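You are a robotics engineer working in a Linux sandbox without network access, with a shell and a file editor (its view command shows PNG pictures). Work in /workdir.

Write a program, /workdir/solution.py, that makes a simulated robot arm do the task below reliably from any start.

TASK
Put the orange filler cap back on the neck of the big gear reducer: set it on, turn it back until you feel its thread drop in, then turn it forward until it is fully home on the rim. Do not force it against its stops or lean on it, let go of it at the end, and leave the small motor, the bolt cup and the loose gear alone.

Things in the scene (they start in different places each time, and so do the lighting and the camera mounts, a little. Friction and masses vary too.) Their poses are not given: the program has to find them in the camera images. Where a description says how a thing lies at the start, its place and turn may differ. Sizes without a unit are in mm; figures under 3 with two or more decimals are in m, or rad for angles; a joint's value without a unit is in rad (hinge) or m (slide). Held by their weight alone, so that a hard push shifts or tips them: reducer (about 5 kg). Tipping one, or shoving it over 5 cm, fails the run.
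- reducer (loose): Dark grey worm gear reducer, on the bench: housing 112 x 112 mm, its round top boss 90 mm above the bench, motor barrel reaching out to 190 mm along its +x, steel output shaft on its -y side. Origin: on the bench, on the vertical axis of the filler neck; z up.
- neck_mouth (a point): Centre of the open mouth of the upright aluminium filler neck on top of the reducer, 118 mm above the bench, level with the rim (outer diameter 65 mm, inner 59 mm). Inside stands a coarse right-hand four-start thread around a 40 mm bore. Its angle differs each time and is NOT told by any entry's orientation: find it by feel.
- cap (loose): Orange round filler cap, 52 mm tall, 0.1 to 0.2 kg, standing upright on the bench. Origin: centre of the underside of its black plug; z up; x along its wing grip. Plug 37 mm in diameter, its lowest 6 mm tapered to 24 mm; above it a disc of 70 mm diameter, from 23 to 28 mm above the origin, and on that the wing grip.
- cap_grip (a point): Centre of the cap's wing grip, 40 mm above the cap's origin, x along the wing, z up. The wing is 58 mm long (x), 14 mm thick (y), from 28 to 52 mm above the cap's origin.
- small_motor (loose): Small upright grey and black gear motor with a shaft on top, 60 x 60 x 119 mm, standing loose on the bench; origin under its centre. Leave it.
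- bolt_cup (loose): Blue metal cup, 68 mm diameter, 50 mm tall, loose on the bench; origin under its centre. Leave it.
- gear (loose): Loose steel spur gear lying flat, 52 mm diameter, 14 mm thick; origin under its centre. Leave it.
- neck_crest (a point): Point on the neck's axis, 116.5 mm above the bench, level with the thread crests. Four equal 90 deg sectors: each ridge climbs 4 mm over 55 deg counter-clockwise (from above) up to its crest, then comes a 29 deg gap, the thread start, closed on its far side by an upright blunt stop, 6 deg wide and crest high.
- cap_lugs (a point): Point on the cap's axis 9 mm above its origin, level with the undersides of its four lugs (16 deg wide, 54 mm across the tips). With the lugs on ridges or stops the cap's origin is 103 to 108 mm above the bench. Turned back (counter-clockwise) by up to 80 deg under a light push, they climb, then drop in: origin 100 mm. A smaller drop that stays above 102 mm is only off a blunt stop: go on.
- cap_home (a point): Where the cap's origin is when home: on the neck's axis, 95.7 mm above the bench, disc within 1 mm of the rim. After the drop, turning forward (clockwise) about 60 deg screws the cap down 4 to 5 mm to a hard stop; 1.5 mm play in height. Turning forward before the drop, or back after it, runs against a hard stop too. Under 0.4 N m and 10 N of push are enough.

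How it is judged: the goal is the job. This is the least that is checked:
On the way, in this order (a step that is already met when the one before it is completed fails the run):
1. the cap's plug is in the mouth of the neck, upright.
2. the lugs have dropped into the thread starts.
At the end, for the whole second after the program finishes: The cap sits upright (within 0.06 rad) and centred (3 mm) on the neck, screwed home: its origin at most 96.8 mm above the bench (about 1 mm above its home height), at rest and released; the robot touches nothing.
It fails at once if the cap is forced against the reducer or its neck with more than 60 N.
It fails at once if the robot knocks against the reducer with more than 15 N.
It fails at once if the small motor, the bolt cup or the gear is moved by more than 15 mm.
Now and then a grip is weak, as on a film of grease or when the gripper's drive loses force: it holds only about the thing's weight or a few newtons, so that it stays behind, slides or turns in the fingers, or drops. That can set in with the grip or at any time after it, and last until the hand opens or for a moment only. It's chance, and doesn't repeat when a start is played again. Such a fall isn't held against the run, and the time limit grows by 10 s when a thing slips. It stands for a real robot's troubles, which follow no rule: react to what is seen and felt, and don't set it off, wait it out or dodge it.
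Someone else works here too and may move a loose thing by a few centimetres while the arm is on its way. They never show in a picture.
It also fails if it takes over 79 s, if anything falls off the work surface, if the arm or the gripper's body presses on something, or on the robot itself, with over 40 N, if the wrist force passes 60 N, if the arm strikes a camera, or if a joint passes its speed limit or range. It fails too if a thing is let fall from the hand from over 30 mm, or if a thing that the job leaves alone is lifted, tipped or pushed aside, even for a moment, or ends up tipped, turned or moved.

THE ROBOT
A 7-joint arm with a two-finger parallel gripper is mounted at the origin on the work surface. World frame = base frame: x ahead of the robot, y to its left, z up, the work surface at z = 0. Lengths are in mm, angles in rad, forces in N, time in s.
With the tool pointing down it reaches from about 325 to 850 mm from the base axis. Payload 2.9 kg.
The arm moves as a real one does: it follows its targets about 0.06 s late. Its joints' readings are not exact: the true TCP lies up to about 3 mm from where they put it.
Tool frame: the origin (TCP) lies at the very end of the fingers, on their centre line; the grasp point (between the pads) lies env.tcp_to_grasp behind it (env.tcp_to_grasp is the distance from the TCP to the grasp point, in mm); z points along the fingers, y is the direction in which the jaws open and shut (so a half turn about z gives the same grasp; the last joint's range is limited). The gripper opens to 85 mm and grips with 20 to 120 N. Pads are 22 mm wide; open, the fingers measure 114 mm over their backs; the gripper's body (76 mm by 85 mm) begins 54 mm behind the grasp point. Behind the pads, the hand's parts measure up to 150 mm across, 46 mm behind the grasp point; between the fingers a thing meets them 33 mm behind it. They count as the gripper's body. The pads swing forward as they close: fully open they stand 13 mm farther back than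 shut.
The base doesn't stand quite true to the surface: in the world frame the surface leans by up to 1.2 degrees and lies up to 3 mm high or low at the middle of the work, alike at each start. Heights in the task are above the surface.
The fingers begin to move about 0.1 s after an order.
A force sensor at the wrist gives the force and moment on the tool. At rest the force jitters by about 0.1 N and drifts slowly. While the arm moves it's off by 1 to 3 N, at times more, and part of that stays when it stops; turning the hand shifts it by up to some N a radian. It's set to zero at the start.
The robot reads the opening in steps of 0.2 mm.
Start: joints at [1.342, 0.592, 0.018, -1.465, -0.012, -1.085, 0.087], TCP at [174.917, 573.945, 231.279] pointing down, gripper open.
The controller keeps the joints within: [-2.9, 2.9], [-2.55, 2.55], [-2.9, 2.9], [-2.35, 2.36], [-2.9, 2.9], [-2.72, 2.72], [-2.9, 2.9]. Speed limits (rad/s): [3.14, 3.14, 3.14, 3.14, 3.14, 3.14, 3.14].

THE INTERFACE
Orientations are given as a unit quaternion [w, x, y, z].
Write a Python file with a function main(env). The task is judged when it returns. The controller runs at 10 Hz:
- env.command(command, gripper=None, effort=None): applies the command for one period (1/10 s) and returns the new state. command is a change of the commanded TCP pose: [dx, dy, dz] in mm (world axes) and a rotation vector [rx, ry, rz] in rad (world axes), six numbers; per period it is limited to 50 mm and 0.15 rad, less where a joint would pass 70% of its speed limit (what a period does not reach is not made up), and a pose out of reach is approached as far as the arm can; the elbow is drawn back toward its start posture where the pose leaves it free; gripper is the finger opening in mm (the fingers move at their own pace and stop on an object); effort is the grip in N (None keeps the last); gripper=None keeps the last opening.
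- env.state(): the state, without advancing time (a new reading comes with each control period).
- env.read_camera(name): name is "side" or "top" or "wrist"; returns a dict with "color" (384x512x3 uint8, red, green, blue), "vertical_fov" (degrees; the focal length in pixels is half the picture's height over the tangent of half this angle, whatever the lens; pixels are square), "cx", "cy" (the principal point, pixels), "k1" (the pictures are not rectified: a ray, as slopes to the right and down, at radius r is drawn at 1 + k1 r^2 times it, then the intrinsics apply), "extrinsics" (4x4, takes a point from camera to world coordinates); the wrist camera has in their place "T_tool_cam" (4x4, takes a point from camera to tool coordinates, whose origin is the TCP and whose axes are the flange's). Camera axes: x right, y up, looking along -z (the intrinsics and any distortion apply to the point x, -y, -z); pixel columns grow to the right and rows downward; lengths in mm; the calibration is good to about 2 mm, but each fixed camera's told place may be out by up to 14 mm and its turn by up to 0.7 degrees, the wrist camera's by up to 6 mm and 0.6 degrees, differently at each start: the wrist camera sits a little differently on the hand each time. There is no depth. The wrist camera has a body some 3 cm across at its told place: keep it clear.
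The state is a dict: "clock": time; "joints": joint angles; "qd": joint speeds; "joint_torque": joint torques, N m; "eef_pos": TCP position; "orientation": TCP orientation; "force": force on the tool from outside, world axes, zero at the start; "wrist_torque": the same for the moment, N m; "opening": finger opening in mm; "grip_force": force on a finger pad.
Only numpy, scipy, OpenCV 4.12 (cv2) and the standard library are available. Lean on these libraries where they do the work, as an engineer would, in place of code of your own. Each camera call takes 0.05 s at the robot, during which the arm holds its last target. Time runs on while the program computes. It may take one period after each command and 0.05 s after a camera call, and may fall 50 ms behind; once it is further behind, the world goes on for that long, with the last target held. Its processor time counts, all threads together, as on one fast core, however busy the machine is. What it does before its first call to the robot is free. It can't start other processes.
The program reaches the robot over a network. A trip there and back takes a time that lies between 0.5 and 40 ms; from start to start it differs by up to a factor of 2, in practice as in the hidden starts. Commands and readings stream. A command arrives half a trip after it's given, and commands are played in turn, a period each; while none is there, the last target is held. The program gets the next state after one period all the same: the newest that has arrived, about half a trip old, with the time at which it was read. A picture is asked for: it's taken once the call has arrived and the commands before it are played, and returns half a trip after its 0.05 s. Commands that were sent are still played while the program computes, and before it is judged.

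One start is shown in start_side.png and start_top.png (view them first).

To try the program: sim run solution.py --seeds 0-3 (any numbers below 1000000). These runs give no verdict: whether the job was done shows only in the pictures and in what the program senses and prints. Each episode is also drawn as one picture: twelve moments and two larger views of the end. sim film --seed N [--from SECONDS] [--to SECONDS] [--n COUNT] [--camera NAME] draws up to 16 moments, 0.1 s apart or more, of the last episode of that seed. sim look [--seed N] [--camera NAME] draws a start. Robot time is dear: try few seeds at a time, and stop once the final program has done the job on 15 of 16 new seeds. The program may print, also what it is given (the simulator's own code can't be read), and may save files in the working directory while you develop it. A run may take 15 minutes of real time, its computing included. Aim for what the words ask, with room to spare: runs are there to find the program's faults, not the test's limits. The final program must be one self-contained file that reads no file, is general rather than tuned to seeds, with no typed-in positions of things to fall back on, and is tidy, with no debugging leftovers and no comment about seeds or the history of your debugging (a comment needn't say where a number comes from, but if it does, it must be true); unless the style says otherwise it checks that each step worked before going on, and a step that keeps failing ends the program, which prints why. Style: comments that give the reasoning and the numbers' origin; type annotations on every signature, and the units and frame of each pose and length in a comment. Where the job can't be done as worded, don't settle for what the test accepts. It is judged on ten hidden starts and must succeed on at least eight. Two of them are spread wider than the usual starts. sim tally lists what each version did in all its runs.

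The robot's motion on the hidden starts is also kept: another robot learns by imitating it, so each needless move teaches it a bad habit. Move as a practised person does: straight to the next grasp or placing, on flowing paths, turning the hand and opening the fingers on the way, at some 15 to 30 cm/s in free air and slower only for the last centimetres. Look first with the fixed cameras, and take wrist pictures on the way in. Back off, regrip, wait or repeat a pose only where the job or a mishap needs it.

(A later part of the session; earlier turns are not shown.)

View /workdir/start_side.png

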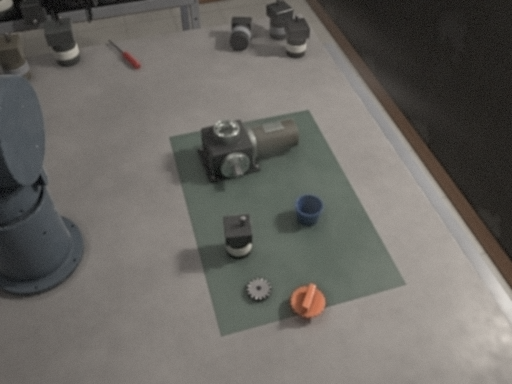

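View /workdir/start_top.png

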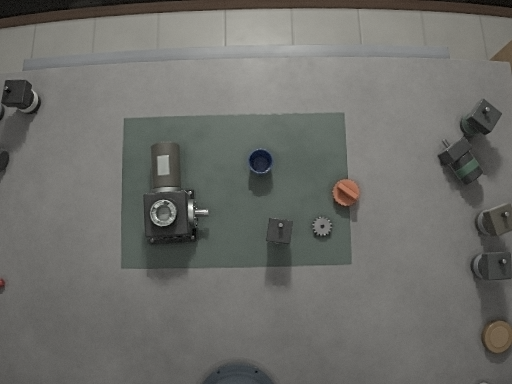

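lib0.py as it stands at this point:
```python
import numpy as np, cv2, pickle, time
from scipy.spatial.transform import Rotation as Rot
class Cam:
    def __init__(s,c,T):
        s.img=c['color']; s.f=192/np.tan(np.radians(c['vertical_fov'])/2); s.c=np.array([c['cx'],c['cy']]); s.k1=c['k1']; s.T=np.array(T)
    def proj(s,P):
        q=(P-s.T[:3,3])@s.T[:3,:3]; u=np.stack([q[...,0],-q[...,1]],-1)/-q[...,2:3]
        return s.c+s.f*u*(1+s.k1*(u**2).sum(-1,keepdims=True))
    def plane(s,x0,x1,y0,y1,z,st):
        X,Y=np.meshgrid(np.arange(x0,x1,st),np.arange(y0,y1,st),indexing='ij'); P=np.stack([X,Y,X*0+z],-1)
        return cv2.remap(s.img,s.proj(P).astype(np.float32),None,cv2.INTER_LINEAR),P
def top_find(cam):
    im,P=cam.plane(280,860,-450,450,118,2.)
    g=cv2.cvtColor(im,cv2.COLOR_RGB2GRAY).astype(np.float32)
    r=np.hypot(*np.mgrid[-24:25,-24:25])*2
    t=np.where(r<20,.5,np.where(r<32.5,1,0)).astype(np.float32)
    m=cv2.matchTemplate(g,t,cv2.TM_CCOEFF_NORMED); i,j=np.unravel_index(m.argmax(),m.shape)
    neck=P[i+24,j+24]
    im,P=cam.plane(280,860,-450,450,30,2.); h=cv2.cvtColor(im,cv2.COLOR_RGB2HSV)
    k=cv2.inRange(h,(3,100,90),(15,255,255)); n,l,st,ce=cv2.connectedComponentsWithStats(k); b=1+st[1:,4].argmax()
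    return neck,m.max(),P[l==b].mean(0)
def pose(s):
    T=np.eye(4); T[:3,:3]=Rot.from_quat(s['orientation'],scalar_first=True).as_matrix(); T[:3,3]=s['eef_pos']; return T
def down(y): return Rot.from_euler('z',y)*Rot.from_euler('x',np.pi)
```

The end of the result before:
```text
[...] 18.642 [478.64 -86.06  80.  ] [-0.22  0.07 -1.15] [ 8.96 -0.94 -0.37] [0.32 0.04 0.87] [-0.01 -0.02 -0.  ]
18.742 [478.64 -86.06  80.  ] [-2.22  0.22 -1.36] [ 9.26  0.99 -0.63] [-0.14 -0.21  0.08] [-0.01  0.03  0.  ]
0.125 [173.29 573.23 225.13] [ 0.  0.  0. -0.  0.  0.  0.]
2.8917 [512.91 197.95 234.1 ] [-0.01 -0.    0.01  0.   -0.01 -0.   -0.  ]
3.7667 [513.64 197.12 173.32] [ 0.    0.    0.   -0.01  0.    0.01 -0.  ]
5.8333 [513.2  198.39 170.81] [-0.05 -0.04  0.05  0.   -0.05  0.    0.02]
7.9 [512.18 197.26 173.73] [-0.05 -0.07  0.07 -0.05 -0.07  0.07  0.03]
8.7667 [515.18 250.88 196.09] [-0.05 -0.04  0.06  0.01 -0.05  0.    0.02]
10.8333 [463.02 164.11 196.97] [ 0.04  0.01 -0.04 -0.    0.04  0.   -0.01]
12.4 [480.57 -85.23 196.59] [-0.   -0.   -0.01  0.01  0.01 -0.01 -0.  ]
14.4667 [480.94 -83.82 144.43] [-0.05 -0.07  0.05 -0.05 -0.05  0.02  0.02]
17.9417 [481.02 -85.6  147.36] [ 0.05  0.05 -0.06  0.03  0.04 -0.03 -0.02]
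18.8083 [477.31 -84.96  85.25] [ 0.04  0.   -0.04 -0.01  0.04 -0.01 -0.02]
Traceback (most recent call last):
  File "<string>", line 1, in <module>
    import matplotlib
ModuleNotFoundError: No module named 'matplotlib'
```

```bash
cd /workdir; cat > ba.py <<'E'
from lib0 import *
import glob
from scipy.optimize import least_squares
from scipy.ndimage import gaussian_filter1d as gf
np.set_printoptions(precision=2,suppress=True,linewidth=200)
def orange(im):
    f=im.astype(np.float32); return np.clip((f[...,0]-f[...,1])/(f[...,0]+10),0,.3)
def edges(cam,ch,c,r,w):
    a=np.linspace(0,2*np.pi,180,endpoint=False); d=np.c_[np.cos(a),np.sin(a),0*a]; rr=np.arange(r-w,r+w,.1)
    P=c+d[:,None]*rr[None,:,None]; uv=cam.proj(P).astype(np.float32)
    g=gf(cv2.remap(ch,uv,None,cv2.INTER_LINEAR),4,axis=1,order=1); k=g.argmin(1); return uv[np.arange(180),k]
def hit(cam,uv,z):
    K=np.array([[cam.f,0,cam.c[0]],[0,cam.f,cam.c[1]],[0,0,1]]); u=cv2.undistortPoints(uv.reshape(-1,1,2).astype(float),K,np.array([cam.k1,0,0,0]))[:,0]
    d=np.c_[u[:,0],-u[:,1],-np.ones(len(u))]@cam.T[:3,:3].T; return cam.T[:3,3]+d*((z-cam.T[2,3])/d[:,2:])
if __name__=='__main__':
 for fi,f in enumerate(sorted(glob.glob('d/p1*'))):
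  c,neck,cap,pics,L=pickle.load(open(f,'rb')); obs=[]
  for t,c,s in pics[1:]:
    cam=Cam(c,pose(s)@c['T_tool_cam'])
    if t=='neck':
        im,P=cam.plane(neck[0]-90,neck[0]+90,neck[1]-90,neck[1]+90,118,1.); r=np.hypot(*np.mgrid[-45:46,-45:46])
        m=cv2.matchTemplate(im[...,1].astype(np.float32),np.where(r<20,.5,np.where(r<32.5,1,0)).astype(np.float32),cv2.TM_CCOEFF_NORMED); i,j=np.unravel_index(m.argmax(),m.shape); x=P[i+45,j+45]; R=32.5; ch=c['color'].mean(2).astype(np.float32)
    else:
        ch=orange(c['color']); v,u=np.nonzero(ch>.2); x=hit(cam,np.array([[u.mean(),v.mean()]]),27)[0]; R=35
    for w in (6,3):
        uv=edges(cam,ch,x,R,w); o=least_squares(lambda x:np.linalg.norm(hit(cam,uv,x[2])-x,axis=1)-R,x,loss='soft_l1',f_scale=.5); x=o.x
    print(t,x,np.median(abs(o.fun))); obs.append((t,c,s,uv))
  def res(p):
    r=[]
    for t,c,s,uv in obs:
        T=c['T_tool_cam'].copy(); T[:3,3]+=p[:3]; T[:3,:3]=Rot.from_rotvec(p[3:6]/1e3).as_matrix()@T[:3,:3]
        x=p[6:10] if t=='neck' else p[10:14]
        r.append(np.linalg.norm(hit(Cam(c,pose(s)@T),uv,x[2])-x[:3],axis=1)-x[3])
    return np.r_[np.concatenate(r),p[2],p[3:6]/2]
  o=least_squares(res,np.r_[np.zeros(6),neck,32.5,x,35],loss='soft_l1'); p=o.x; print(p,np.median(abs(o.fun)))
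  c=pics[0][1]; T=c['T_tool_cam'].copy(); T[:3,3]+=p[:3]; T[:3,:3]=Rot.from_rotvec(p[3:6]/1e3).as_matrix()@T[:3,:3]
  im,P=Cam(c,T).plane(-25,25,-65,65,-13,.1); im=im.copy()
  for x in (-11,0,11): im[int((x+25)*10),::3]=255,0,0
  for y in (-42.7,42.7): im[::3,int((y+65)*10)]=255,0,0
  cv2.imwrite(f'pics/f{fi}.png',im[::-1,:,::-1])
 cv2.imwrite('pics/m.png',np.vstack([cv2.imread(f'pics/f{i}.png') for i in (0,1)]))
E
python3 ba.py
```

View /workdir/pics/m.png

```text
neck [517.5  196.29 124.5 ] 0.11551781669350447
neck [517.79 196.51 123.92] 0.11419231736671165
neck [515.92 196.09 123.43] 0.1952925199972917
neck [515.87 198.01 124.36] 0.11109804917166954
neck [516.49 197.87 124.23] 0.11108534265766679
neck [515.   196.96 123.89] 0.10471457484925395
cap [481.85 -85.94  49.05] 0.3048677548787566
cap [477.8  -86.69  44.39] 0.3986400263179988
cap [479.73 -82.21  43.52] 0.3884532624576309
cap [481.15 -82.63  40.39] 0.4001829142854234
[  0.93  -0.1    1.02  -0.78   0.04  17.25 516.76 197.2  122.33  32.61 478.6  -84.28  29.01  37.06] 0.2357504796748664
neck [555.   172.51 119.7 ] 0.10598280297440965
neck [555.03 172.69 118.96] 0.10562015992758589
neck [550.32 176.33 118.73] 0.19374296004058777
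neck [553.93 181.9  119.17] 0.1905163458840633
neck [553.71 181.03 119.52] 0.1954590999644168
neck [549.67 177.1  118.56] 0.18643251734345156
cap [637.1  -63.09  46.5 ] 0.317370670601715
cap [634.55 -61.55  38.48] 0.3976486347321213
cap [638.18 -63.03  40.03] 0.39400737333572167
cap [637.98 -63.74  37.32] 0.40331473025474907
[  4.59   0.8    0.48   4.92  -2.54  12.19 554.73 177.47 120.27  32.29 636.55 -62.91  26.9   36.92] 0.3583833278391655
```

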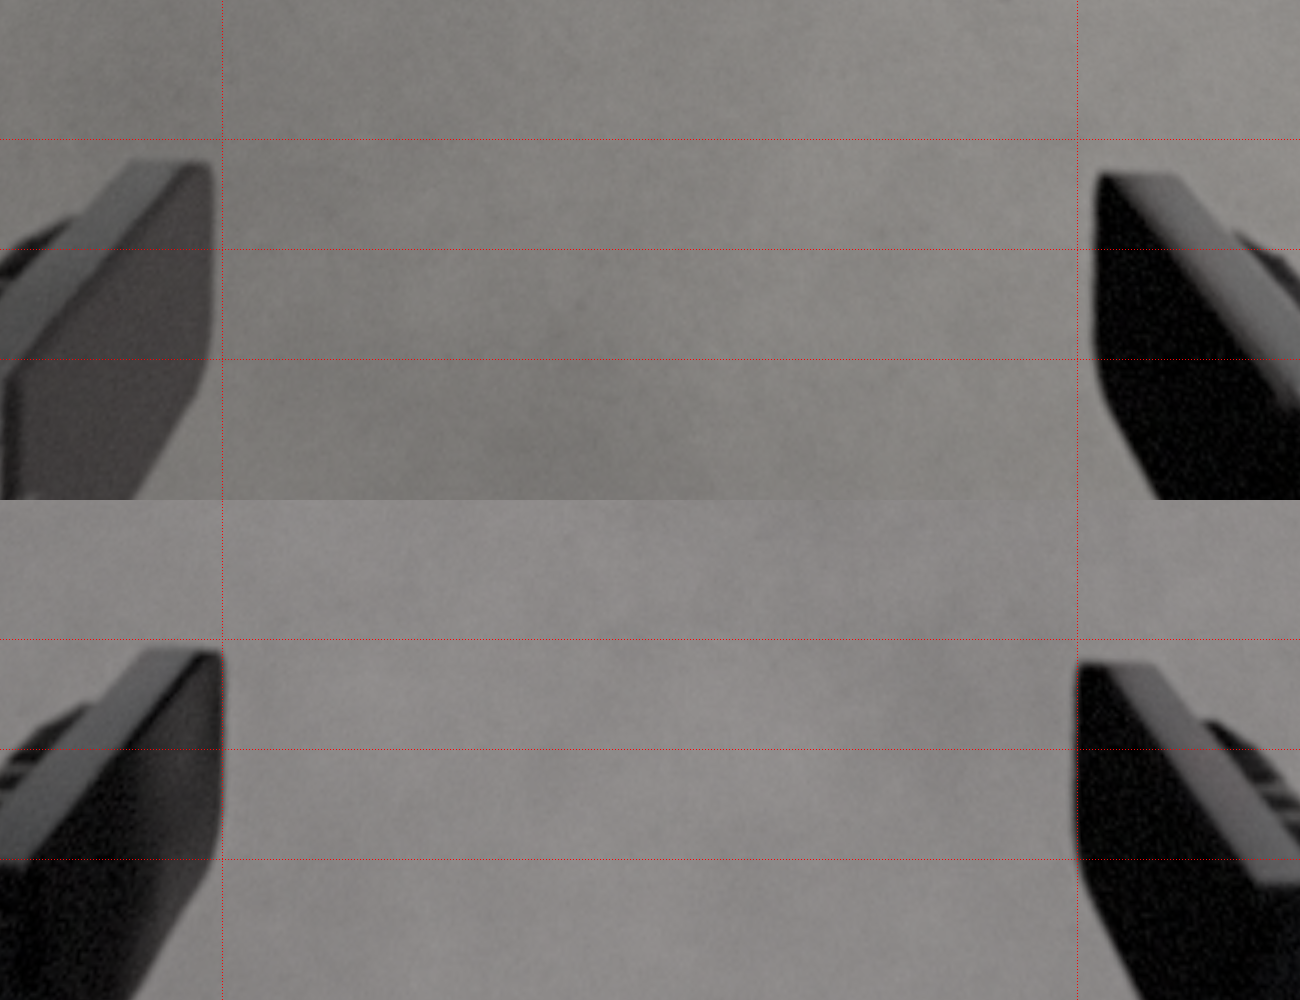

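```bash
cd /workdir; cat lib0.py > p2.py; cat >> p2.py <<'E'
def main(env):
    np.set_printoptions(precision=2,suppress=True,linewidth=200)
    s=env.state(); c=env.read_camera('top'); neck,sc,cap=top_find(Cam(c,c['extrinsics']))
    p=np.array([174.917, 573.945, 231.279]); pics=[]
    def st(d,pr=True):
        nonlocal p
        s=env.command(np.r_[d,0,0,0]); p=p+d
        if pr: print('%.3f'%s['clock'],np.array(d,float),s['eef_pos']-p,1e3*pose(s)[:2,2],s['force'])
        return s
    for i in range(4): st([0,0,0])
    d=neck+[0,70,70]-p; t=np.linspace(0,1,22)
    for k in np.diff(3*t*t-2*t**3): st(d*k,False)
    for v in (5,10,15,20,20,20,15,10,5,0,0,0):
        s=st([0,-v,0])
        if v in(20,10): pics.append((s,env.read_camera('wrist'),env.state()))
    for i in range(5): s=st([0,0,0])
    pics.append((s,env.read_camera('wrist'),env.state()))
    for a in ([0,0,-.4],[0,0,.4],[.4,0,0],[-.4,0,0]):
        for i in range(8): st(a)
    pickle.dump((neck,pics),open(f"/workdir/d/p2.pkl","wb"))
E
sim run p2.py --seeds 3; cat > t.py <<'E'
from ba import *
neck,pics=pickle.load(open('d/p2.pkl','rb'))
for s0,c,s in pics:
    cam=Cam(c,pose(s)@c['T_tool_cam'])
    im,P=cam.plane(neck[0]-90,neck[0]+90,neck[1]-90,neck[1]+90,118,1.); r=np.hypot(*np.mgrid[-45:46,-45:46])
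    m=cv2.matchTemplate(im[...,1].astype(np.float32),np.where(r<20,.5,np.where(r<32.5,1,0)).astype(np.float32),cv2.TM_CCOEFF_NORMED); i,j=np.unravel_index(m.argmax(),m.shape); x=P[i+45,j+45]; R=32.5; ch=c['color'].mean(2).astype(np.float32)
    for w in (6,3):
        uv=edges(cam,ch,x,R,w); o=least_squares(lambda x:np.linalg.norm(hit(cam,uv,x[2])-x,axis=1)-R,x,loss='soft_l1',f_scale=.5); x=o.x
    print(s0['clock'],s['clock'],s0['eef_pos'],s['eef_pos'],x,np.median(abs(o.fun)),list(c))
E
python3 t.py
```

```bash
cd /workdir; mkdir -p looks; for s in $(seq 10 57); do f=$(sim look --seed $s --camera top | awk '{print $2}'); mv $f looks/top_$s.png; done; for s in $(seq 10 33); do f=$(sim look --seed $s --camera wrist | awk '{print $2}'); mv $f looks/wr_$s.png; done; python3 -c "
import cv2,numpy as np
I=[cv2.imread(f'looks/top_{i}.png')[85:290,95:395] for i in range(10,58)]
cv2.imwrite('pics/m.png',np.vstack([np.hstack(I[i:i+6]) for i in range(0,48,6)]))"; sim tally
```

View /workdir/pics/m.png

```text
seed 3: ran (9.28 s)
  peaks (forces smoothed over 0.04 s; joint_speed as a share of its limit): {'wrist_N': 4.78, 'joint_speed': 0.22}
  printed:
    0.167 [0. 0. 0.] [-1.53 -0.75 -6.15] [-4.04 -9.08] [-0.31  0.02 -0.09]
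    0.267 [0. 0. 0.] [-1.43 -0.74 -6.06] [-3.94 -8.94] [-0.25  0.25 -0.04]
    0.367 [0. 0. 0.] [-1.4  -0.78 -6.11] [-3.95 -9.04] [-0.04  0.14 -0.11]
    0.467 [0. 0. 0.] [-1.5  -0.69 -6.06] [-3.97 -8.88] [-0.06 -0.03 -0.05]
    2.667 [ 0. -5.  0.] [-0.7   3.46  1.35] [1.19 0.79] [ 0.46  1.28 -0.78]
    2.767 [  0. -10.   0.] [ 1.45 10.46  1.24] [3.11 2.57] [-0.32  0.8  -0.1 ]
    2.950 [  0. -15.   0.] [ 1.81 13.94 -0.7 ] [ 0.48 -0.09] [-0.59  3.24  0.36]
    3.050 [  0. -20.   0.] [ 0.13 17.45 -3.34] [-4.71 -2.37] [-0.64 -0.3  -0.87]
    3.233 [  0. -20.   0.] [ 0.25 16.77 -1.51] [-2.38 -0.86] [-0.59  5.29  0.02]
    3.417 [  0. -20.   0.] [ 0.09 17.91 -0.65] [-1.07  0.68] [-0.75  5.76  0.31]
    3.600 [  0. -15.   0.] [ 0.09 13.41 -0.17] [-0.27  0.71] [-0.51  4.69  0.14]
    3.700 [  0. -10.   0.] [ 0.44  8.65 -0.3 ] [ 0.01 -0.07] [ 0.45 -1.63 -0.19]
    3.875 [ 0. -5.  0.] [0.08 3.9  0.08] [0.12 0.36] [-0.25  1.95 -0.24]
    3.975 [0. 0. 0.] [-0.1  -0.61  0.06] [-0.74 -0.81] [-0.15 -2.18  0.27]
    4.075 [0. 0. 0.] [-0.2   0.25 -0.03] [-0.81 -0.08] [-0.39  0.68 -0.01]
    4.175 [0. 0. 0.] [-0.34 -0.01 -0.12] [-1.16 -0.29] [ 0.01  0.35 -0.22]
    4.275 [0. 0. 0.] [ 0.67 -0.16 -0.02] [1.56 0.03] [ 0.41 -0.47  0.12]
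    4.375 [0. 0. 0.] [ 0.62  0.35 -0.07] [1.48 0.79] [ 0.01 -0.04  0.09]
    4.475 [0. 0. 0.] [ 0.51  0.48 -0.13] [1.3  1.15] [-0.12  0.37  0.12]
    4.575 [0. 0. 0.] [ 0.46  0.32 -0.13] [1.19 1.05] [-0.21  0.03 -0.08]
    4.675 [0. 0. 0.] [ 0.5   0.41 -0.09] [1.32 1.14] [-0.4  -0.02  0.19]
    4.858 [ 0.   0.  -0.4] [0.5  0.36 0.27] [1.27 1.07] [-0.19  0.05  0.08]
    4.958 [ 0.   0.  -0.4] [0.46 0.39 0.66] [1.22 1.09] [-0.24  0.   -0.03]
    5.058 [ 0.   0.  -0.4] [-0.04  0.28  0.85] [0.45 0.87] [0.12 0.06 0.02]
    5.158 [ 0.   0.  -0.4] [-0.88 -0.04  0.88] [-0.95  0.5 ] [ 0.02 -0.23 -0.27]
    5.258 [ 0.   0.  -0.4] [0.04 0.13 1.26] [1.66 0.99] [ 0.42 -0.2  -0.08]
    5.358 [ 0.   0.  -0.4] [0.36 0.18 1.61] [2.76 1.18] [-0.01  0.08 -0.06]
    5.458 [ 0.   0.  -0.4] [0.43 0.17 1.89] [3.23 1.24] [-0.03 -0.02  0.01]
    5.558 [ 0.   0.  -0.4] [0.62 0.19 2.22] [4.06 1.36] [ 0.12  0.1  -0.19]
    5.658 [0.  0.  0.4] [0.67 0.23 1.73] [4.4  1.47] [-0.09 -0.03 -0.18]
    5.758 [0.  0.  0.4] [0.69 0.19 1.34] [4.47 1.41] [ 0.21  0.17 -0.05]
    5.858 [0.  0.  0.4] [0.69 0.21 0.93] [4.43 1.46] [ 0.13  0.   -0.18]
    5.958 [0.  0.  0.4] [0.71 0.18 0.5 ] [4.41 1.36] [ 0.08 -0.07  0.04]
    6.058 [0.  0.  0.4] [ 0.38  0.08 -0.58] [2.9  0.81] [-0.3  -0.01 -0.03]
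    6.158 [0.  0.  0.4] [ 0.42  0.03 -1.  ] [2.89 0.69] [ 0.16  0.08 -0.15]
    6.258 [0.  0.  0.4] [ 0.42  0.04 -1.42] [2.85 0.68] [ 0.19  0.22 -0.02]
    6.358 [0.  0.  0.4] [-0.57 -0.12 -1.82] [0.03 0.17] [ 0.09  0.4  -0.28]
    6.458 [0.4 0.  0. ] [-2.05 -0.49 -1.81] [-3.06 -0.35] [ 0.15  0.23 -0.01]
    6.558 [0.4 0.  0. ] [-2.73 -1.18 -1.8 ] [-4.08 -0.57] [-0.09  0.01 -0.04]
    6.658 [0.4 0.  0. ] [-2.1  -1.05 -1.23] [-2.95 -0.23] [ 0.    0.54 -0.08]
    6.758 [0.4 0.  0. ] [-1.06 -0.66 -0.52] [-0.97  0.38] [ 0.25  0.37 -0.11]
    6.858 [0.4 0.  0. ] [-0.8  -0.59 -0.13] [-0.24  0.66] [-0.22  0.21 -0.27]
    6.958 [0.4 0.  0. ] [-0.64 -0.6   0.2 ] [0.39 0.79] [-0.23  0.43 -0.05]
    7.058 [0.4 0.  0. ] [-0.25 -1.12  0.62] [ 1.3 -0.4] [ 0.12 -0.16  0.1 ]
    7.158 [0.4 0.  0. ] [-0.16 -0.94  0.83] [1.72 0.01] [-0.14 -0.41 -0.11]
    7.258 [-0.4  0.   0. ] [ 0.68 -0.05  0.84] [1.95 0.83] [ 0.3   0.02 -0.26]
    7.358 [-0.4  0.   0. ] [ 1.01 -0.04  0.81] [1.81 0.84] [-0.1  -0.01 -0.41]
    7.458 [-0.4  0.   0. ] [ 1.41 -0.02  0.83] [1.83 0.83] [-0.26 -0.07 -0.31]
    7.558 [-0.4  0.   0. ] [ 1.81 -0.01  0.83] [1.84 0.87] [-0.13 -0.02 -0.23]
    7.658 [-0.4  0.   0. ] [ 2.22 -0.04  0.83] [1.86 0.82] [-0.06 -0.1  -0.2 ]
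    7.758 [-0.4  0.   0. ] [ 2.6  -0.04  0.83] [1.82 0.79] [-0.14 -0.1  -0.11]
    7.858 [-0.4  0.   0. ] [ 2.78 -0.1   0.72] [1.54 0.73] [ 0.27 -0.06  0.16]
    7.958 [-0.4  0.   0. ] [ 0.8  -0.81 -0.31] [-2.37 -0.27] [-0.14 -0.15 -0.09]
seed 3 drawn, picture: /workdir/pics/film_5_3.png
1 run
2.7667 2.85 [431.45 193.46 189.24] [434.   186.22 188.71] [458.52  92.15 121.99] 1.543510358273231 ['color', 'vertical_fov', 'cx', 'cy', 'k1', 'T_tool_cam']
3.05 3.1333 [430.13 165.45 184.66] [430.   147.42 185.24] [427.54 120.42 122.06] 0.10590260633744819 ['color', 'vertical_fov', 'cx', 'cy', 'k1', 'T_tool_cam']
3.2333 3.3167 [430.25 144.77 186.49] [430.98 129.38 186.73] [427.73 120.12 121.44] 0.11240164882573822 ['color', 'vertical_fov', 'cx', 'cy', 'k1', 'T_tool_cam']
3.4167 3.5 [430.09 125.91 187.35] [430.63 109.75 187.3 ] [427.63 120.01 120.84] 0.11342734772737018 ['color', 'vertical_fov', 'cx', 'cy', 'k1', 'T_tool_cam']
3.7 3.775 [430.44  91.65 187.7 ] [430.05  83.72 187.9 ] [426.92 128.47 120.57] 0.18826476324650443 ['color', 'vertical_fov', 'cx', 'cy', 'k1', 'T_tool_cam']
4.675 4.7583 [430.5   78.41 187.91] [430.49  78.43 187.86] [426.97 133.71 120.2 ] 0.10729488969763423 ['color', 'vertical_fov', 'cx', 'cy', 'k1', 'T_tool_cam']
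```

```text
version 1, p0.py: 2 runs, on seeds 0-1; peak wrist force 0 N, highest fall 0 mm, largest shift of a thing to be left alone 0 mm
version 2, p1.py: 2 runs, on seeds 2,6; peak wrist force 2 N, highest fall 0 mm, largest shift of a thing to be left alone 0 mm
version 3, p2.py: 1 runs, on seeds 3; peak wrist force 5 N, highest fall 0 mm, largest shift of a thing to be left alone 0 mm
The program as it stands hasn't run.
```

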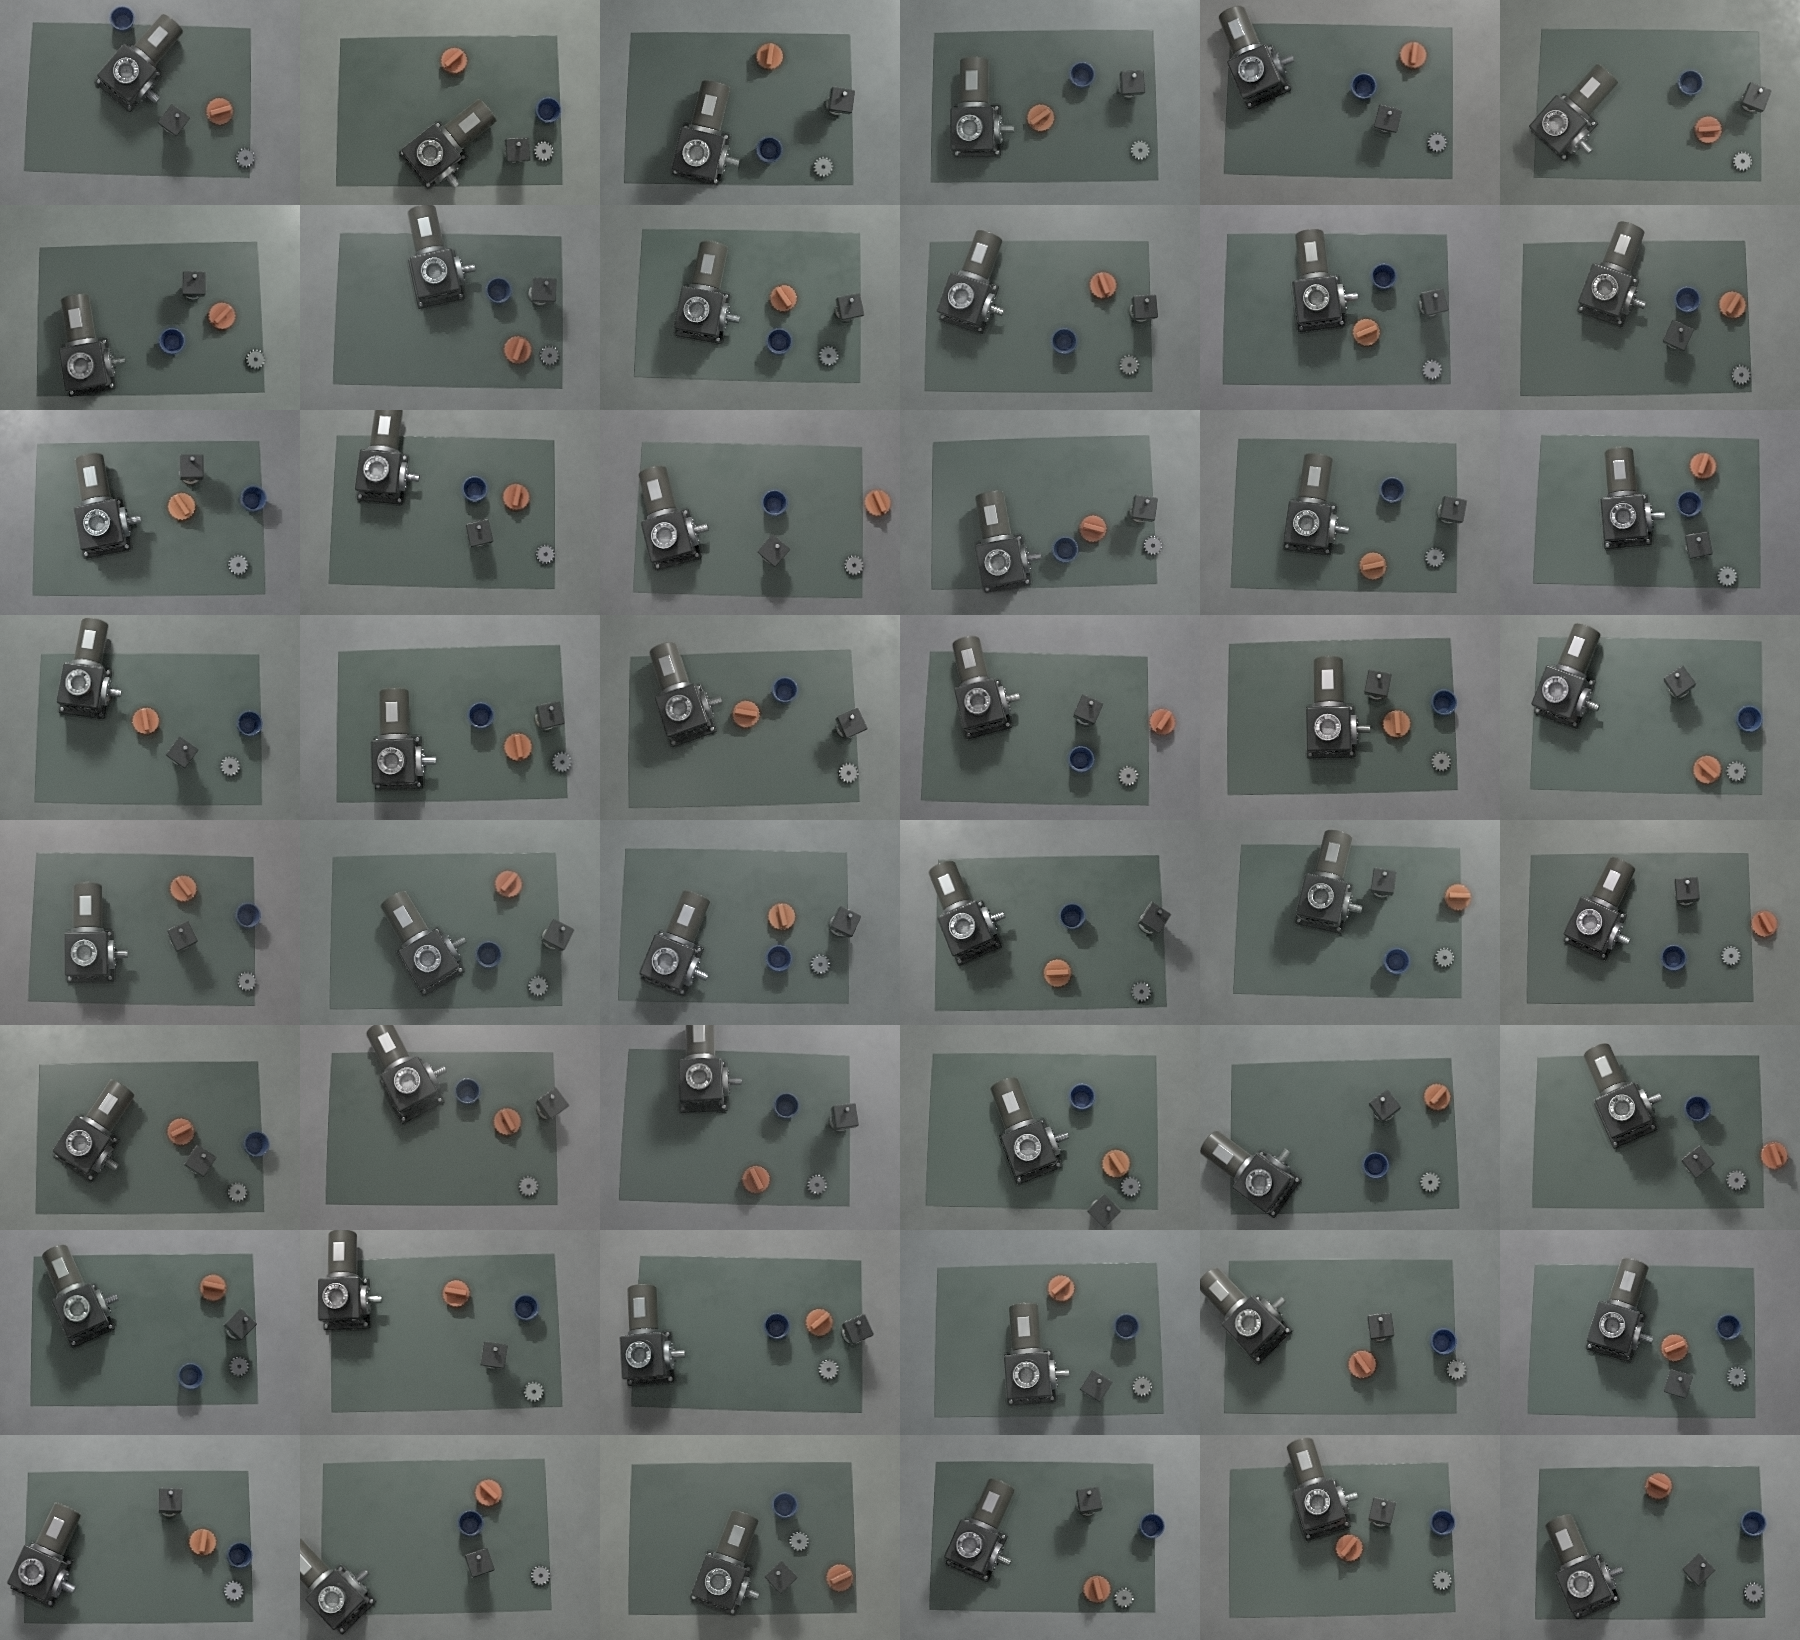

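```bash
cd /workdir; cat > a_vision.py <<'E'
"""Put the filler cap on the reducer's neck, find the thread start by feel, screw it home.

Lengths are in mm, angles in rad, forces in N, moments in N m, times in s. Points and
directions are in the world (base) frame unless a comment names another frame.
"""
from dataclasses import dataclass
from typing import Any, Optional

import cv2
import numpy as np
from scipy.interpolate import CubicHermiteSpline
from scipy.ndimage import gaussian_filter1d
from scipy.optimize import least_squares
from scipy.spatial.transform import Rotation

Array = np.ndarray
UP = np.array([0.0, 0.0, 1.0])

# The neck, from the task (mm; heights above the bench).
RIM_HEIGHT = 118.0
RIM_RADIUS = 32.5
BORE_RADIUS = 20.0
# The cap, from the task (mm, cap frame).
DISC_BOTTOM, DISC_TOP, WING_TOP = 23.0, 28.0, 52.0
WING_LENGTH, WING_THICKNESS = 58.0, 14.0
KNURL_RADIUS = 36.8  # mm: the 35 mm disc plus its knurls, measured in wrist pictures
# Front inner corner of an open pad's tip (mm, tool frame): x measured in wrist
# pictures (the 22 mm pad's corners are rounded), z from the task.
PAD_FRONT, PAD_OPEN_Z = 9.8, -13.0


class Failure(Exception):
    """A step that cannot be completed; the message says why."""


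# ---------------------------------------------------------------- seeing

@dataclass
class View:
    """A picture and its camera's pose (4x4, mm), whose parent is the view's frame."""

    shot: dict
    pose: Array

    @property
    def matrix(self) -> Array:
        """OpenCV's camera matrix (pixels)."""
        focal = len(self.shot["color"]) / 2 / np.tan(np.radians(self.shot["vertical_fov"]) / 2)
        return np.array([[focal, 0, self.shot["cx"]], [0, focal, self.shot["cy"]], [0, 0, 1]])

    def project(self, points: Array) -> Array:
        """Pixels (column, row) of points (mm, view's frame)."""
        local = (points - self.pose[:3, 3]) @ self.pose[:3, :3]
        slopes = local[..., :2] * [-1, 1] / local[..., 2:]
        slopes *= 1 + self.shot["k1"] * (slopes ** 2).sum(-1, keepdims=True)
        return slopes * self.matrix[0, 0] + self.matrix[:2, 2]

    def unproject(self, pixels: Array, height: float) -> Array:
        """Where the pixels' rays meet the plane z = height (mm, view's frame)."""
        slopes = cv2.undistortPoints(np.float64(pixels).reshape(-1, 1, 2), self.matrix,
                                     np.array([self.shot["k1"], 0, 0, 0]))[:, 0]
        rays = np.c_[slopes * [1, -1], -np.ones(len(slopes))] @ self.pose[:3, :3].T
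        return self.pose[:3, 3] + rays * (height - self.pose[2, 3]) / rays[:, 2:]

    def brightness(self, points: Array) -> Array:
        """Grey levels seen at a 2-D array of points (mm, view's frame)."""
        grey = cv2.cvtColor(self.shot["color"], cv2.COLOR_RGB2GRAY).astype(np.float32)
        return cv2.remap(grey, np.float32(self.project(points)), None, cv2.INTER_LINEAR,
                         borderMode=cv2.BORDER_REPLICATE)


def grid(xs: Array, ys: Array, z: float) -> Array:
    """Level grid of points (mm, any frame), x along the first axis and y along the second."""
    return np.stack(np.meshgrid(xs, ys, [z], indexing="ij"), -1)[:, :, 0]


def wrap(angle: float, period: float = 2 * np.pi) -> float:
    """The angle's equivalent nearest to zero."""
    return (angle + period / 2) % period - period / 2


def calibrate_mount(shot: dict, opening: float) -> Array:
    """The wrist camera's pose (4x4, mm, tool frame), corrected by the open fingers' tips.

    The pads' corners are known in the tool frame, so where they appear (darker than
    the bench) tells how far the camera sits from its told place. opening is in mm.
    """
    told = np.array(shot["T_tool_cam"])
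    view = View(shot, told)
    span = np.arange(-9, 9, 0.1)  # mm: covers the told pose's 6 mm and 0.6 degrees
    corners = []  # mm, tool frame, as seen from the told pose
    for side in (1, -1):
        ys = side * (opening / 2 + span)
        across = view.brightness(grid(np.arange(-4, 3, 0.5), ys, PAD_OPEN_Z)).mean(0)
        y = ys[gaussian_filter1d(across, 4, order=1).argmin()]
        xs = PAD_FRONT - span
        along = view.brightness(grid(xs, y + side * np.arange(1.5, 4, 0.3), PAD_OPEN_Z)).min(1)
        corners.append([xs[gaussian_filter1d(along, 4, order=1).argmin()], y, PAD_OPEN_Z])
    scale = opening / (corners[0][1] - corners[1][1])
    mount = told.copy()
    mount[:3, 3] = [PAD_FRONT, 0, PAD_OPEN_Z] + scale * (told[:3, 3] - np.mean(corners, 0))
    # A shift well beyond the mount's tolerance means that an edge was mistaken.
    return mount if np.abs(mount - told).max() < 9 else told


def search_neck(view: View, centre: Array, reach: float) -> Optional[Array]:
    """The neck's mouth to about 2 mm, within reach (mm) of centre (mm, world), or None.

    Rectified at the rim's height it is a bright ring round a grey bore on a dark housing.
    """
    step, half = 2.0, 22  # mm per cell; cells from the template's middle to its edge
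    radius = step * np.hypot(*np.mgrid[-half:half + 1, -half:half + 1])
    template = np.select([radius < BORE_RADIUS, radius < RIM_RADIUS], [0.6, 1.0])
    span = np.arange(-reach - step * half, reach + step * half, step)
    points = grid(centre[0] + span, centre[1] + span, RIM_HEIGHT)
    scores = cv2.matchTemplate(view.brightness(points), np.float32(template), cv2.TM_CCOEFF_NORMED)
    _, best, _, (column, row) = cv2.minMaxLoc(scores)
    DBG("neck score", best)
    return points[row + half, column + half] if best > 0.45 else None


def fit_rim(view: View, mouth: Array) -> Optional[Array]:
    """The mouth (mm, world), refined by the rim's outer edge; None if that is no circle."""
    angles = np.linspace(0, 2 * np.pi, 90, endpoint=False)
    spokes = np.c_[np.cos(angles), np.sin(angles), np.zeros_like(angles)]
    for width in (5.0, 2.5):  # mm searched to each side of the expected edge
        points = mouth + spokes[:, None] * (RIM_RADIUS + np.arange(-width, width, 0.1))[:, None]
        falls = gaussian_filter1d(view.brightness(points), 4, order=1).argmin(1)
        edge = view.project(points[np.arange(len(spokes)), falls])
        fit = least_squares(
            lambda c: np.linalg.norm(view.unproject(edge, c[2]) - c, axis=1) - RIM_RADIUS,
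            mouth, loss="cauchy", f_scale=0.4, xtol=1e-5)
        mouth = fit.x
    DBG("rim", mouth, np.mean(np.abs(fit.fun) < 0.6))
    is_round = np.mean(np.abs(fit.fun) < 0.6) > 0.55
    return mouth if is_round and abs(mouth[2] - RIM_HEIGHT) < 15 else None


def cap_outline(view: View) -> Optional[Array]:
    """Pixels round the largest orange patch of about the cap's size, or None."""
    hsv = cv2.cvtColor(cv2.blur(view.shot["color"], (3, 3)), cv2.COLOR_RGB2HSV)
    mask = cv2.inRange(hsv, (3, 85, 60), (16, 255, 255))
    mask = cv2.morphologyEx(mask, cv2.MORPH_OPEN, np.ones((3, 3), np.uint8))
    outlines, _ = cv2.findContours(mask, cv2.RETR_EXTERNAL, cv2.CHAIN_APPROX_NONE)
    for outline in sorted(outlines, key=cv2.contourArea, reverse=True)[:6]:
        flat = view.unproject(outline[:, 0], DISC_TOP)[:, :2]  # mm, world
        centre, sides, _ = cv2.minAreaRect(np.float32(flat))
        # Wood and tool handles at the bench's edges are slim, or out of the arm's way.
        in_front = np.hypot(*centre) < 880 and abs(np.arctan2(centre[1], centre[0])) < 1.0
        if in_front and min(sides) > 35 and max(sides) < 2.2 * min(sides):
            return np.float64(outline[:, 0])
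    return None


def cap_hull() -> Array:
    """Points that span the cap's orange parts (mm, cap frame)."""
    angles = np.linspace(0, 2 * np.pi, 48, endpoint=False)
    disc = [[KNURL_RADIUS * np.cos(a), KNURL_RADIUS * np.sin(a), z]
            for a in angles for z in (DISC_BOTTOM + 0.5, DISC_TOP - 0.5)]
    # The wing's edges are chamfered, so its corners are drawn in a little.
    wing = [[x * (WING_LENGTH / 2 - 1), y * (WING_THICKNESS / 2 - 1), WING_TOP - 1]
            for x in (-1, 1) for y in (-1, 1)]
    return np.array(disc + wing)


CAP_HULL = cap_hull()


def fit_cap(view: View, outline: Array, origin: Array, turn: Rotation,
            spread: float) -> tuple[Array, float]:
    """The origin (mm, world) at which the turned cap fills the outline, and the misfit (mm).

    Model and outline are compared by their extents in directions up to spread (rad) from
    the picture's top; that leaves out its lower side, where the fingers hide the cap.
    """
    angles = np.linspace(-spread, spread, 48)
    directions = np.array([np.sin(angles), -np.cos(angles)])
    seen = (outline @ directions).max(0)
    hull = turn.apply(CAP_HULL)
    fit = least_squares(lambda p: (view.project(hull + p) @ directions).max(0) - seen,
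                        origin, loss="soft_l1", f_scale=0.7, xtol=1e-5)
    mm_per_pixel = np.linalg.norm(fit.x - view.pose[:3, 3]) / view.matrix[0, 0]
    return fit.x, float(np.abs(fit.fun).mean() * mm_per_pixel)


def wing_heading(view: View, origin: Array) -> float:
    """Direction (rad about world z, modulo pi) of the wing of a cap upright at origin (mm, world).

    The wing's long edges are level and parallel, so in a level rectification they keep
    their direction and dominate the gradients inside the disc.
    """
    span = np.arange(-36, 36.1, 0.5)
    patch = view.brightness(origin + grid(span, span, DISC_TOP + 4))
    dx, dy = np.gradient(cv2.GaussianBlur(patch, (0, 0), 1.5))
    inside = np.hypot(span[:, None], span) < 21  # mm: short of the wing's ends
    return float(np.angle(((dx + 1j * dy)[inside] ** 2).sum()) / 2 + np.pi / 2)
E
cat > t.py <<'E'
import pickle,glob,time
def DBG(*a): print('   ',*a,end='')
exec(open('a_vision.py').read())
from lib0 import pose
np.set_printoptions(precision=2,suppress=True,linewidth=200)
P=pickle.load(open(sorted(glob.glob('d/p0*'))[0],'rb')); T=[]
for i in range(10,58):
    c=dict(P['top']); c['color']=cv2.imread(f'looks/top_{i}.png')[...,::-1].copy(); v=View(c,c['extrinsics']); t=time.process_time()
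    n=search_neck(v,np.array([560,0]),400); o=cap_outline(v); p=v.unproject(o,28).mean(0)-28*UP; h=wing_heading(v,p); print(i,n,p,'%.3f'%(time.process_time()-t))
    im=cv2.resize(c['color'],None,fx=3,fy=3); a,b=(v.project(p+[0,0,50]+np.outer([-45,45],[np.cos(h),np.sin(h),0]))*3+1).astype(int); cv2.line(im,a,b,(0,0,255))
    for q in (p+28*UP,n): T.append(cv2.getRectSubPix(im,(110,110),tuple(v.project(q)*3+1)))
cv2.imwrite('pics/m.png',np.vstack([np.hstack(T[i:i+12]) for i in range(0,96,12)])[...,::-1])
M=[]
for i in range(10,34):
    c=dict(P['wrist']); c['color']=cv2.imread(f'looks/wr_{i}.png')[...,::-1].copy(); M.append((calibrate_mount(c,85.4)-c['T_tool_cam'])[:3,3])
print(np.array(M).T,np.mean(M,0))
for f in sorted(glob.glob('d/p1*')):
    c,neck,cap,pics,L=pickle.load(open(f,'rb')); m=calibrate_mount(pics[0][1],85.4); print(m[:3,3])
    for t,c,s in pics[1:]:
        v=View(c,pose(s)@m); t0=time.process_time()
        if t=='neck': fit_rim(v,search_neck(v,neck,60))
        else:
            o=cap_outline(v); p=v.unproject(o,28).mean(0)-28*UP; h=wing_heading(v,p); print(h,fit_cap(v,o,p,Rotation.from_euler('z',h),2.2),fit_cap(v,o,p,Rotation.from_euler('z',h),3.1),end='')
        print(' %.3f'%(time.process_time()-t0))
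E
python3 t.py
```

View /workdir/pics/m.png

```text
    neck score 0.747541844844818110 [642.  52. 118.] [ 546.62 -190.8     0.  ] 0.059
    neck score 0.786613702774047911 [436.  44. 118.] [686.39 -17.7    0.  ] 0.044
    neck score 0.855185687541961712 [436. 126. 118.] [699.54 -60.74   0.  ] 0.039
    neck score 0.872348487377166713 [500. 194. 118.] [532.07  20.79   0.  ] 0.036
    neck score 0.755231559276580814 [650. 242. 118.] [ 698.58 -178.08    0.  ] 0.038
    neck score 0.747679769992828415 [512. 230. 118.] [ 495.97 -156.88    0.  ] 0.041
    neck score 0.836247563362121616 [418. 166. 118.] [ 545.5 -196.     0. ] 0.038
    neck score 0.772359013557434117 [654.  30. 118.] [ 455.9  -181.51    0.  ] 0.038
    neck score 0.812380552291870118 [556. 126. 118.] [596.78 -94.6    0.  ] 0.035
    neck score 0.83505541086196919 [594. 216. 118.] [ 628.33 -149.05    0.  ] 0.032
    neck score 0.809554815292358420 [586.  76. 118.] [506.05 -46.53   0.  ] 0.039
    neck score 0.723946511745452921 [614. 104. 118.] [ 574.13 -226.26    0.  ] 0.035
    neck score 0.812098920345306422 [574. -86. 118.] [585.98 -91.7    0.  ] 0.033
    neck score 0.847439408302307123 [676. 178. 118.] [ 609.5 -184.    -0. ] 0.036
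    neck score 0.85518532991409324 [506. 208. 118.] [ 590.91 -350.86    0.  ] 0.034
    neck score 0.84103631973266625 [438. 122. 118.] [ 528.56 -118.85   -0.  ] 0.039
    neck score 0.834647178649902326 [536. 102. 118.] [429.75 -62.44   0.  ] 0.038
    neck score 0.761179625988006627 [552.  60. 118.] [ 698.51 -151.      0.  ] 0.036
    neck score 0.814769089221954328 [654. 172. 118.] [561.7    5.61   0.  ] 0.034
    neck score 0.84483349323272729 [454. 140. 118.] [ 488.71 -184.24    0.  ] 0.039
    neck score 0.796473860740661630 [588. 170. 118.] [582.04   5.77   0.  ] 0.035
    neck score 0.798321306705474931 [606. 174. 118.] [ 554.28 -306.51    0.  ] 0.038
    neck score 0.863142371177673332 [536.  48. 118.] [ 551.67 -128.34    0.  ] 0.037
    neck score 0.760018587112426833 [636. 230. 118.] [ 429.3  -153.16    0.  ] 0.033
    neck score 0.870310068130493234 [488. 156. 118.] [663.2  -97.38  -0.  ] 0.039
    neck score 0.807721853256225635 [470.  48. 118.] [ 675.9  -166.24    0.  ] 0.034
    neck score 0.784709692001342836 [468. 204. 118.] [586.05 -89.54  -0.  ] 0.033
    neck score 0.790270864963531537 [556. 214. 118.] [438.01 -23.35   0.  ] 0.038
    neck score 0.799702703952789338 [628.  64. 118.] [ 637.06 -298.02    0.  ] 0.035
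    neck score 0.827317357063293539 [564. 144. 118.] [ 562.03 -312.15    0.  ] 0.037
    neck score 0.798664093017578140 [524. 170. 118.] [559.57 -87.52   0.  ] 0.038
    neck score 0.783298313617706341 [682.  98. 118.] [ 583.15 -157.23   -0.  ] 0.035
    neck score 0.788221240043640142 [694. 120. 118.] [435.12 -19.46   0.  ] 0.035
    neck score 0.84409391880035443 [510.  48. 118.] [ 470.74 -178.16    0.  ] 0.035
    neck score 0.714253246784210244 [426. 220. 118.] [ 649.95 -243.19    0.  ] 0.035
    neck score 0.779316842555999845 [610.  62. 118.] [ 490.13 -335.87    0.  ] 0.036
    neck score 0.804891765117645346 [624. 176. 118.] [ 692.32 -179.91   -0.  ] 0.035
    neck score 0.778296649456024247 [662. 284. 118.] [679.39 -23.73   0.  ] 0.035
    neck score 0.794265925884246848 [510. 272. 118.] [ 595.61 -191.07   -0.  ] 0.037
    neck score 0.84394717216491749 [454.  52. 118.] [692.47 -37.55   0.  ] 0.034
    neck score 0.71174794435501150 [588. 248. 118.] [487.6  -37.93   0.  ] 0.036
    neck score 0.766236722469329851 [580.  86. 118.] [531.31 -70.12   0.  ] 0.037
    neck score 0.752167105674743752 [478. 290. 118.] [ 555.36 -144.9     0.  ] 0.036
    neck score 0.793647110462188753 [410. 288. 118.] [ 692.22 -111.05   -0.  ] 0.034
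    neck score 0.844886362552642854 [450.  72. 118.] [ 461.44 -240.64    0.  ] 0.036
    neck score 0.801755249500274755 [544. 194. 118.] [ 432.35 -126.07    0.  ] 0.033
    neck score 0.805621027946472256 [652.  72. 118.] [544.77  -0.48   0.  ] 0.035
    neck score 0.852899849414825457 [446. 164. 118.] [713.14 -30.72   0.  ] 0.039
[[ 3.9   5.27 -1.29  0.77  3.28 -0.36  3.84 -2.84  4.01  2.06  0.3  -1.35  2.72  2.05 -4.18  3.2   5.14  0.12 -2.14  3.89  4.01 -2.51  0.01 -5.11]
 [ 4.05 -1.49  0.7  -2.74 -1.06  5.68  1.3   1.18 -0.71  3.32  0.05  0.11 -0.43 -0.38  4.81  4.04  1.39 -3.31  2.9  -0.16  0.18 -4.13  0.96  0.15]
 [-2.   -1.22  4.39  3.1   1.35  4.25  3.53  4.39  4.81  0.75  2.96  2.23 -1.07  5.51 -1.07  1.2   2.23 -1.22 -1.38  3.53 -1.69  1.35  3.39  0.15]] [1.03 0.68 1.65]
[  65.93    0.76 -137.35]
    neck score 0.7702856063842773    rim [516.27 197.58 119.41] 1.0 0.018
    neck score 0.6950786113739014    rim [516.3  197.56 118.94] 0.9777777777777777 0.016
    neck score 0.7219885587692261    rim [516.87 197.6  118.44] 1.0 0.016
    neck score 0.6236587166786194    rim [517.43 197.15 119.39] 1.0 0.017
    neck score 0.7527424693107605    rim [518.11 197.05 119.23] 1.0 0.016
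    neck score 0.7113293409347534    rim [515.99 198.49 118.88] 1.0 0.015
2.5830602645874023 (array([478.  , -84.44,  -4.02]), 0.15906250078092615) (array([477.99, -84.44,  -4.88]), 0.17953667348911145) 0.017
2.581141471862793 (array([478.7 , -83.72,  -5.47]), 0.25337081117579163) (array([478.66, -83.73,  -3.99]), 0.2878332875432948) 0.018
2.582313060760498 (array([476.79, -84.64,  -5.31]), 0.1670231359203259) (array([476.72, -84.69,  -5.65]), 0.16954490389945603) 0.020
2.579484462738037 (array([478.59, -84.65,  -2.92]), 0.17157362307143514) (array([478.52, -84.69,  -3.25]), 0.20255242465043058) 0.018
[  70.13    1.64 -142.46]
    neck score 0.7354238033294678    rim [555.72 177.6  119.82] 1.0 0.016
    neck score 0.5885413289070129    rim [554.75 177.85 119.14] 0.9888888888888889 0.015
    neck score 0.7188909649848938    rim [555.45 177.01 118.93] 0.9888888888888889 0.015
    neck score 0.6387578248977661    rim [554.93 176.86 119.33] 0.9777777777777777 0.017
    neck score 0.7302038669586182    rim [554.75 175.97 119.65] 1.0 0.015
    neck score 0.7322567701339722    rim [554.78 177.74 118.71] 0.9888888888888889 0.017
0.05816662311553955 (array([637.33, -63.43,  -3.22]), 0.22923279235134644) (array([637.36, -63.34,  -0.56]), 0.31774342743620454) 0.017
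0.06526815891265869 (array([634.71, -63.7 ,  -2.55]), 0.28642299704482205) (array([634.76, -63.79,  -3.34]), 0.30574851770090933) 0.017
0.04561018943786621 (array([637.42, -63.01,  -3.24]), 0.31084832156243475) (array([637.45, -63.05,  -4.1 ]), 0.3447499068612806) 0.015
0.06340146064758301 (array([637.67, -63.38,  -0.72]), 0.2713625512823473) (array([637.77, -63.54,  -1.84]), 0.34439085768885996) 0.019
```

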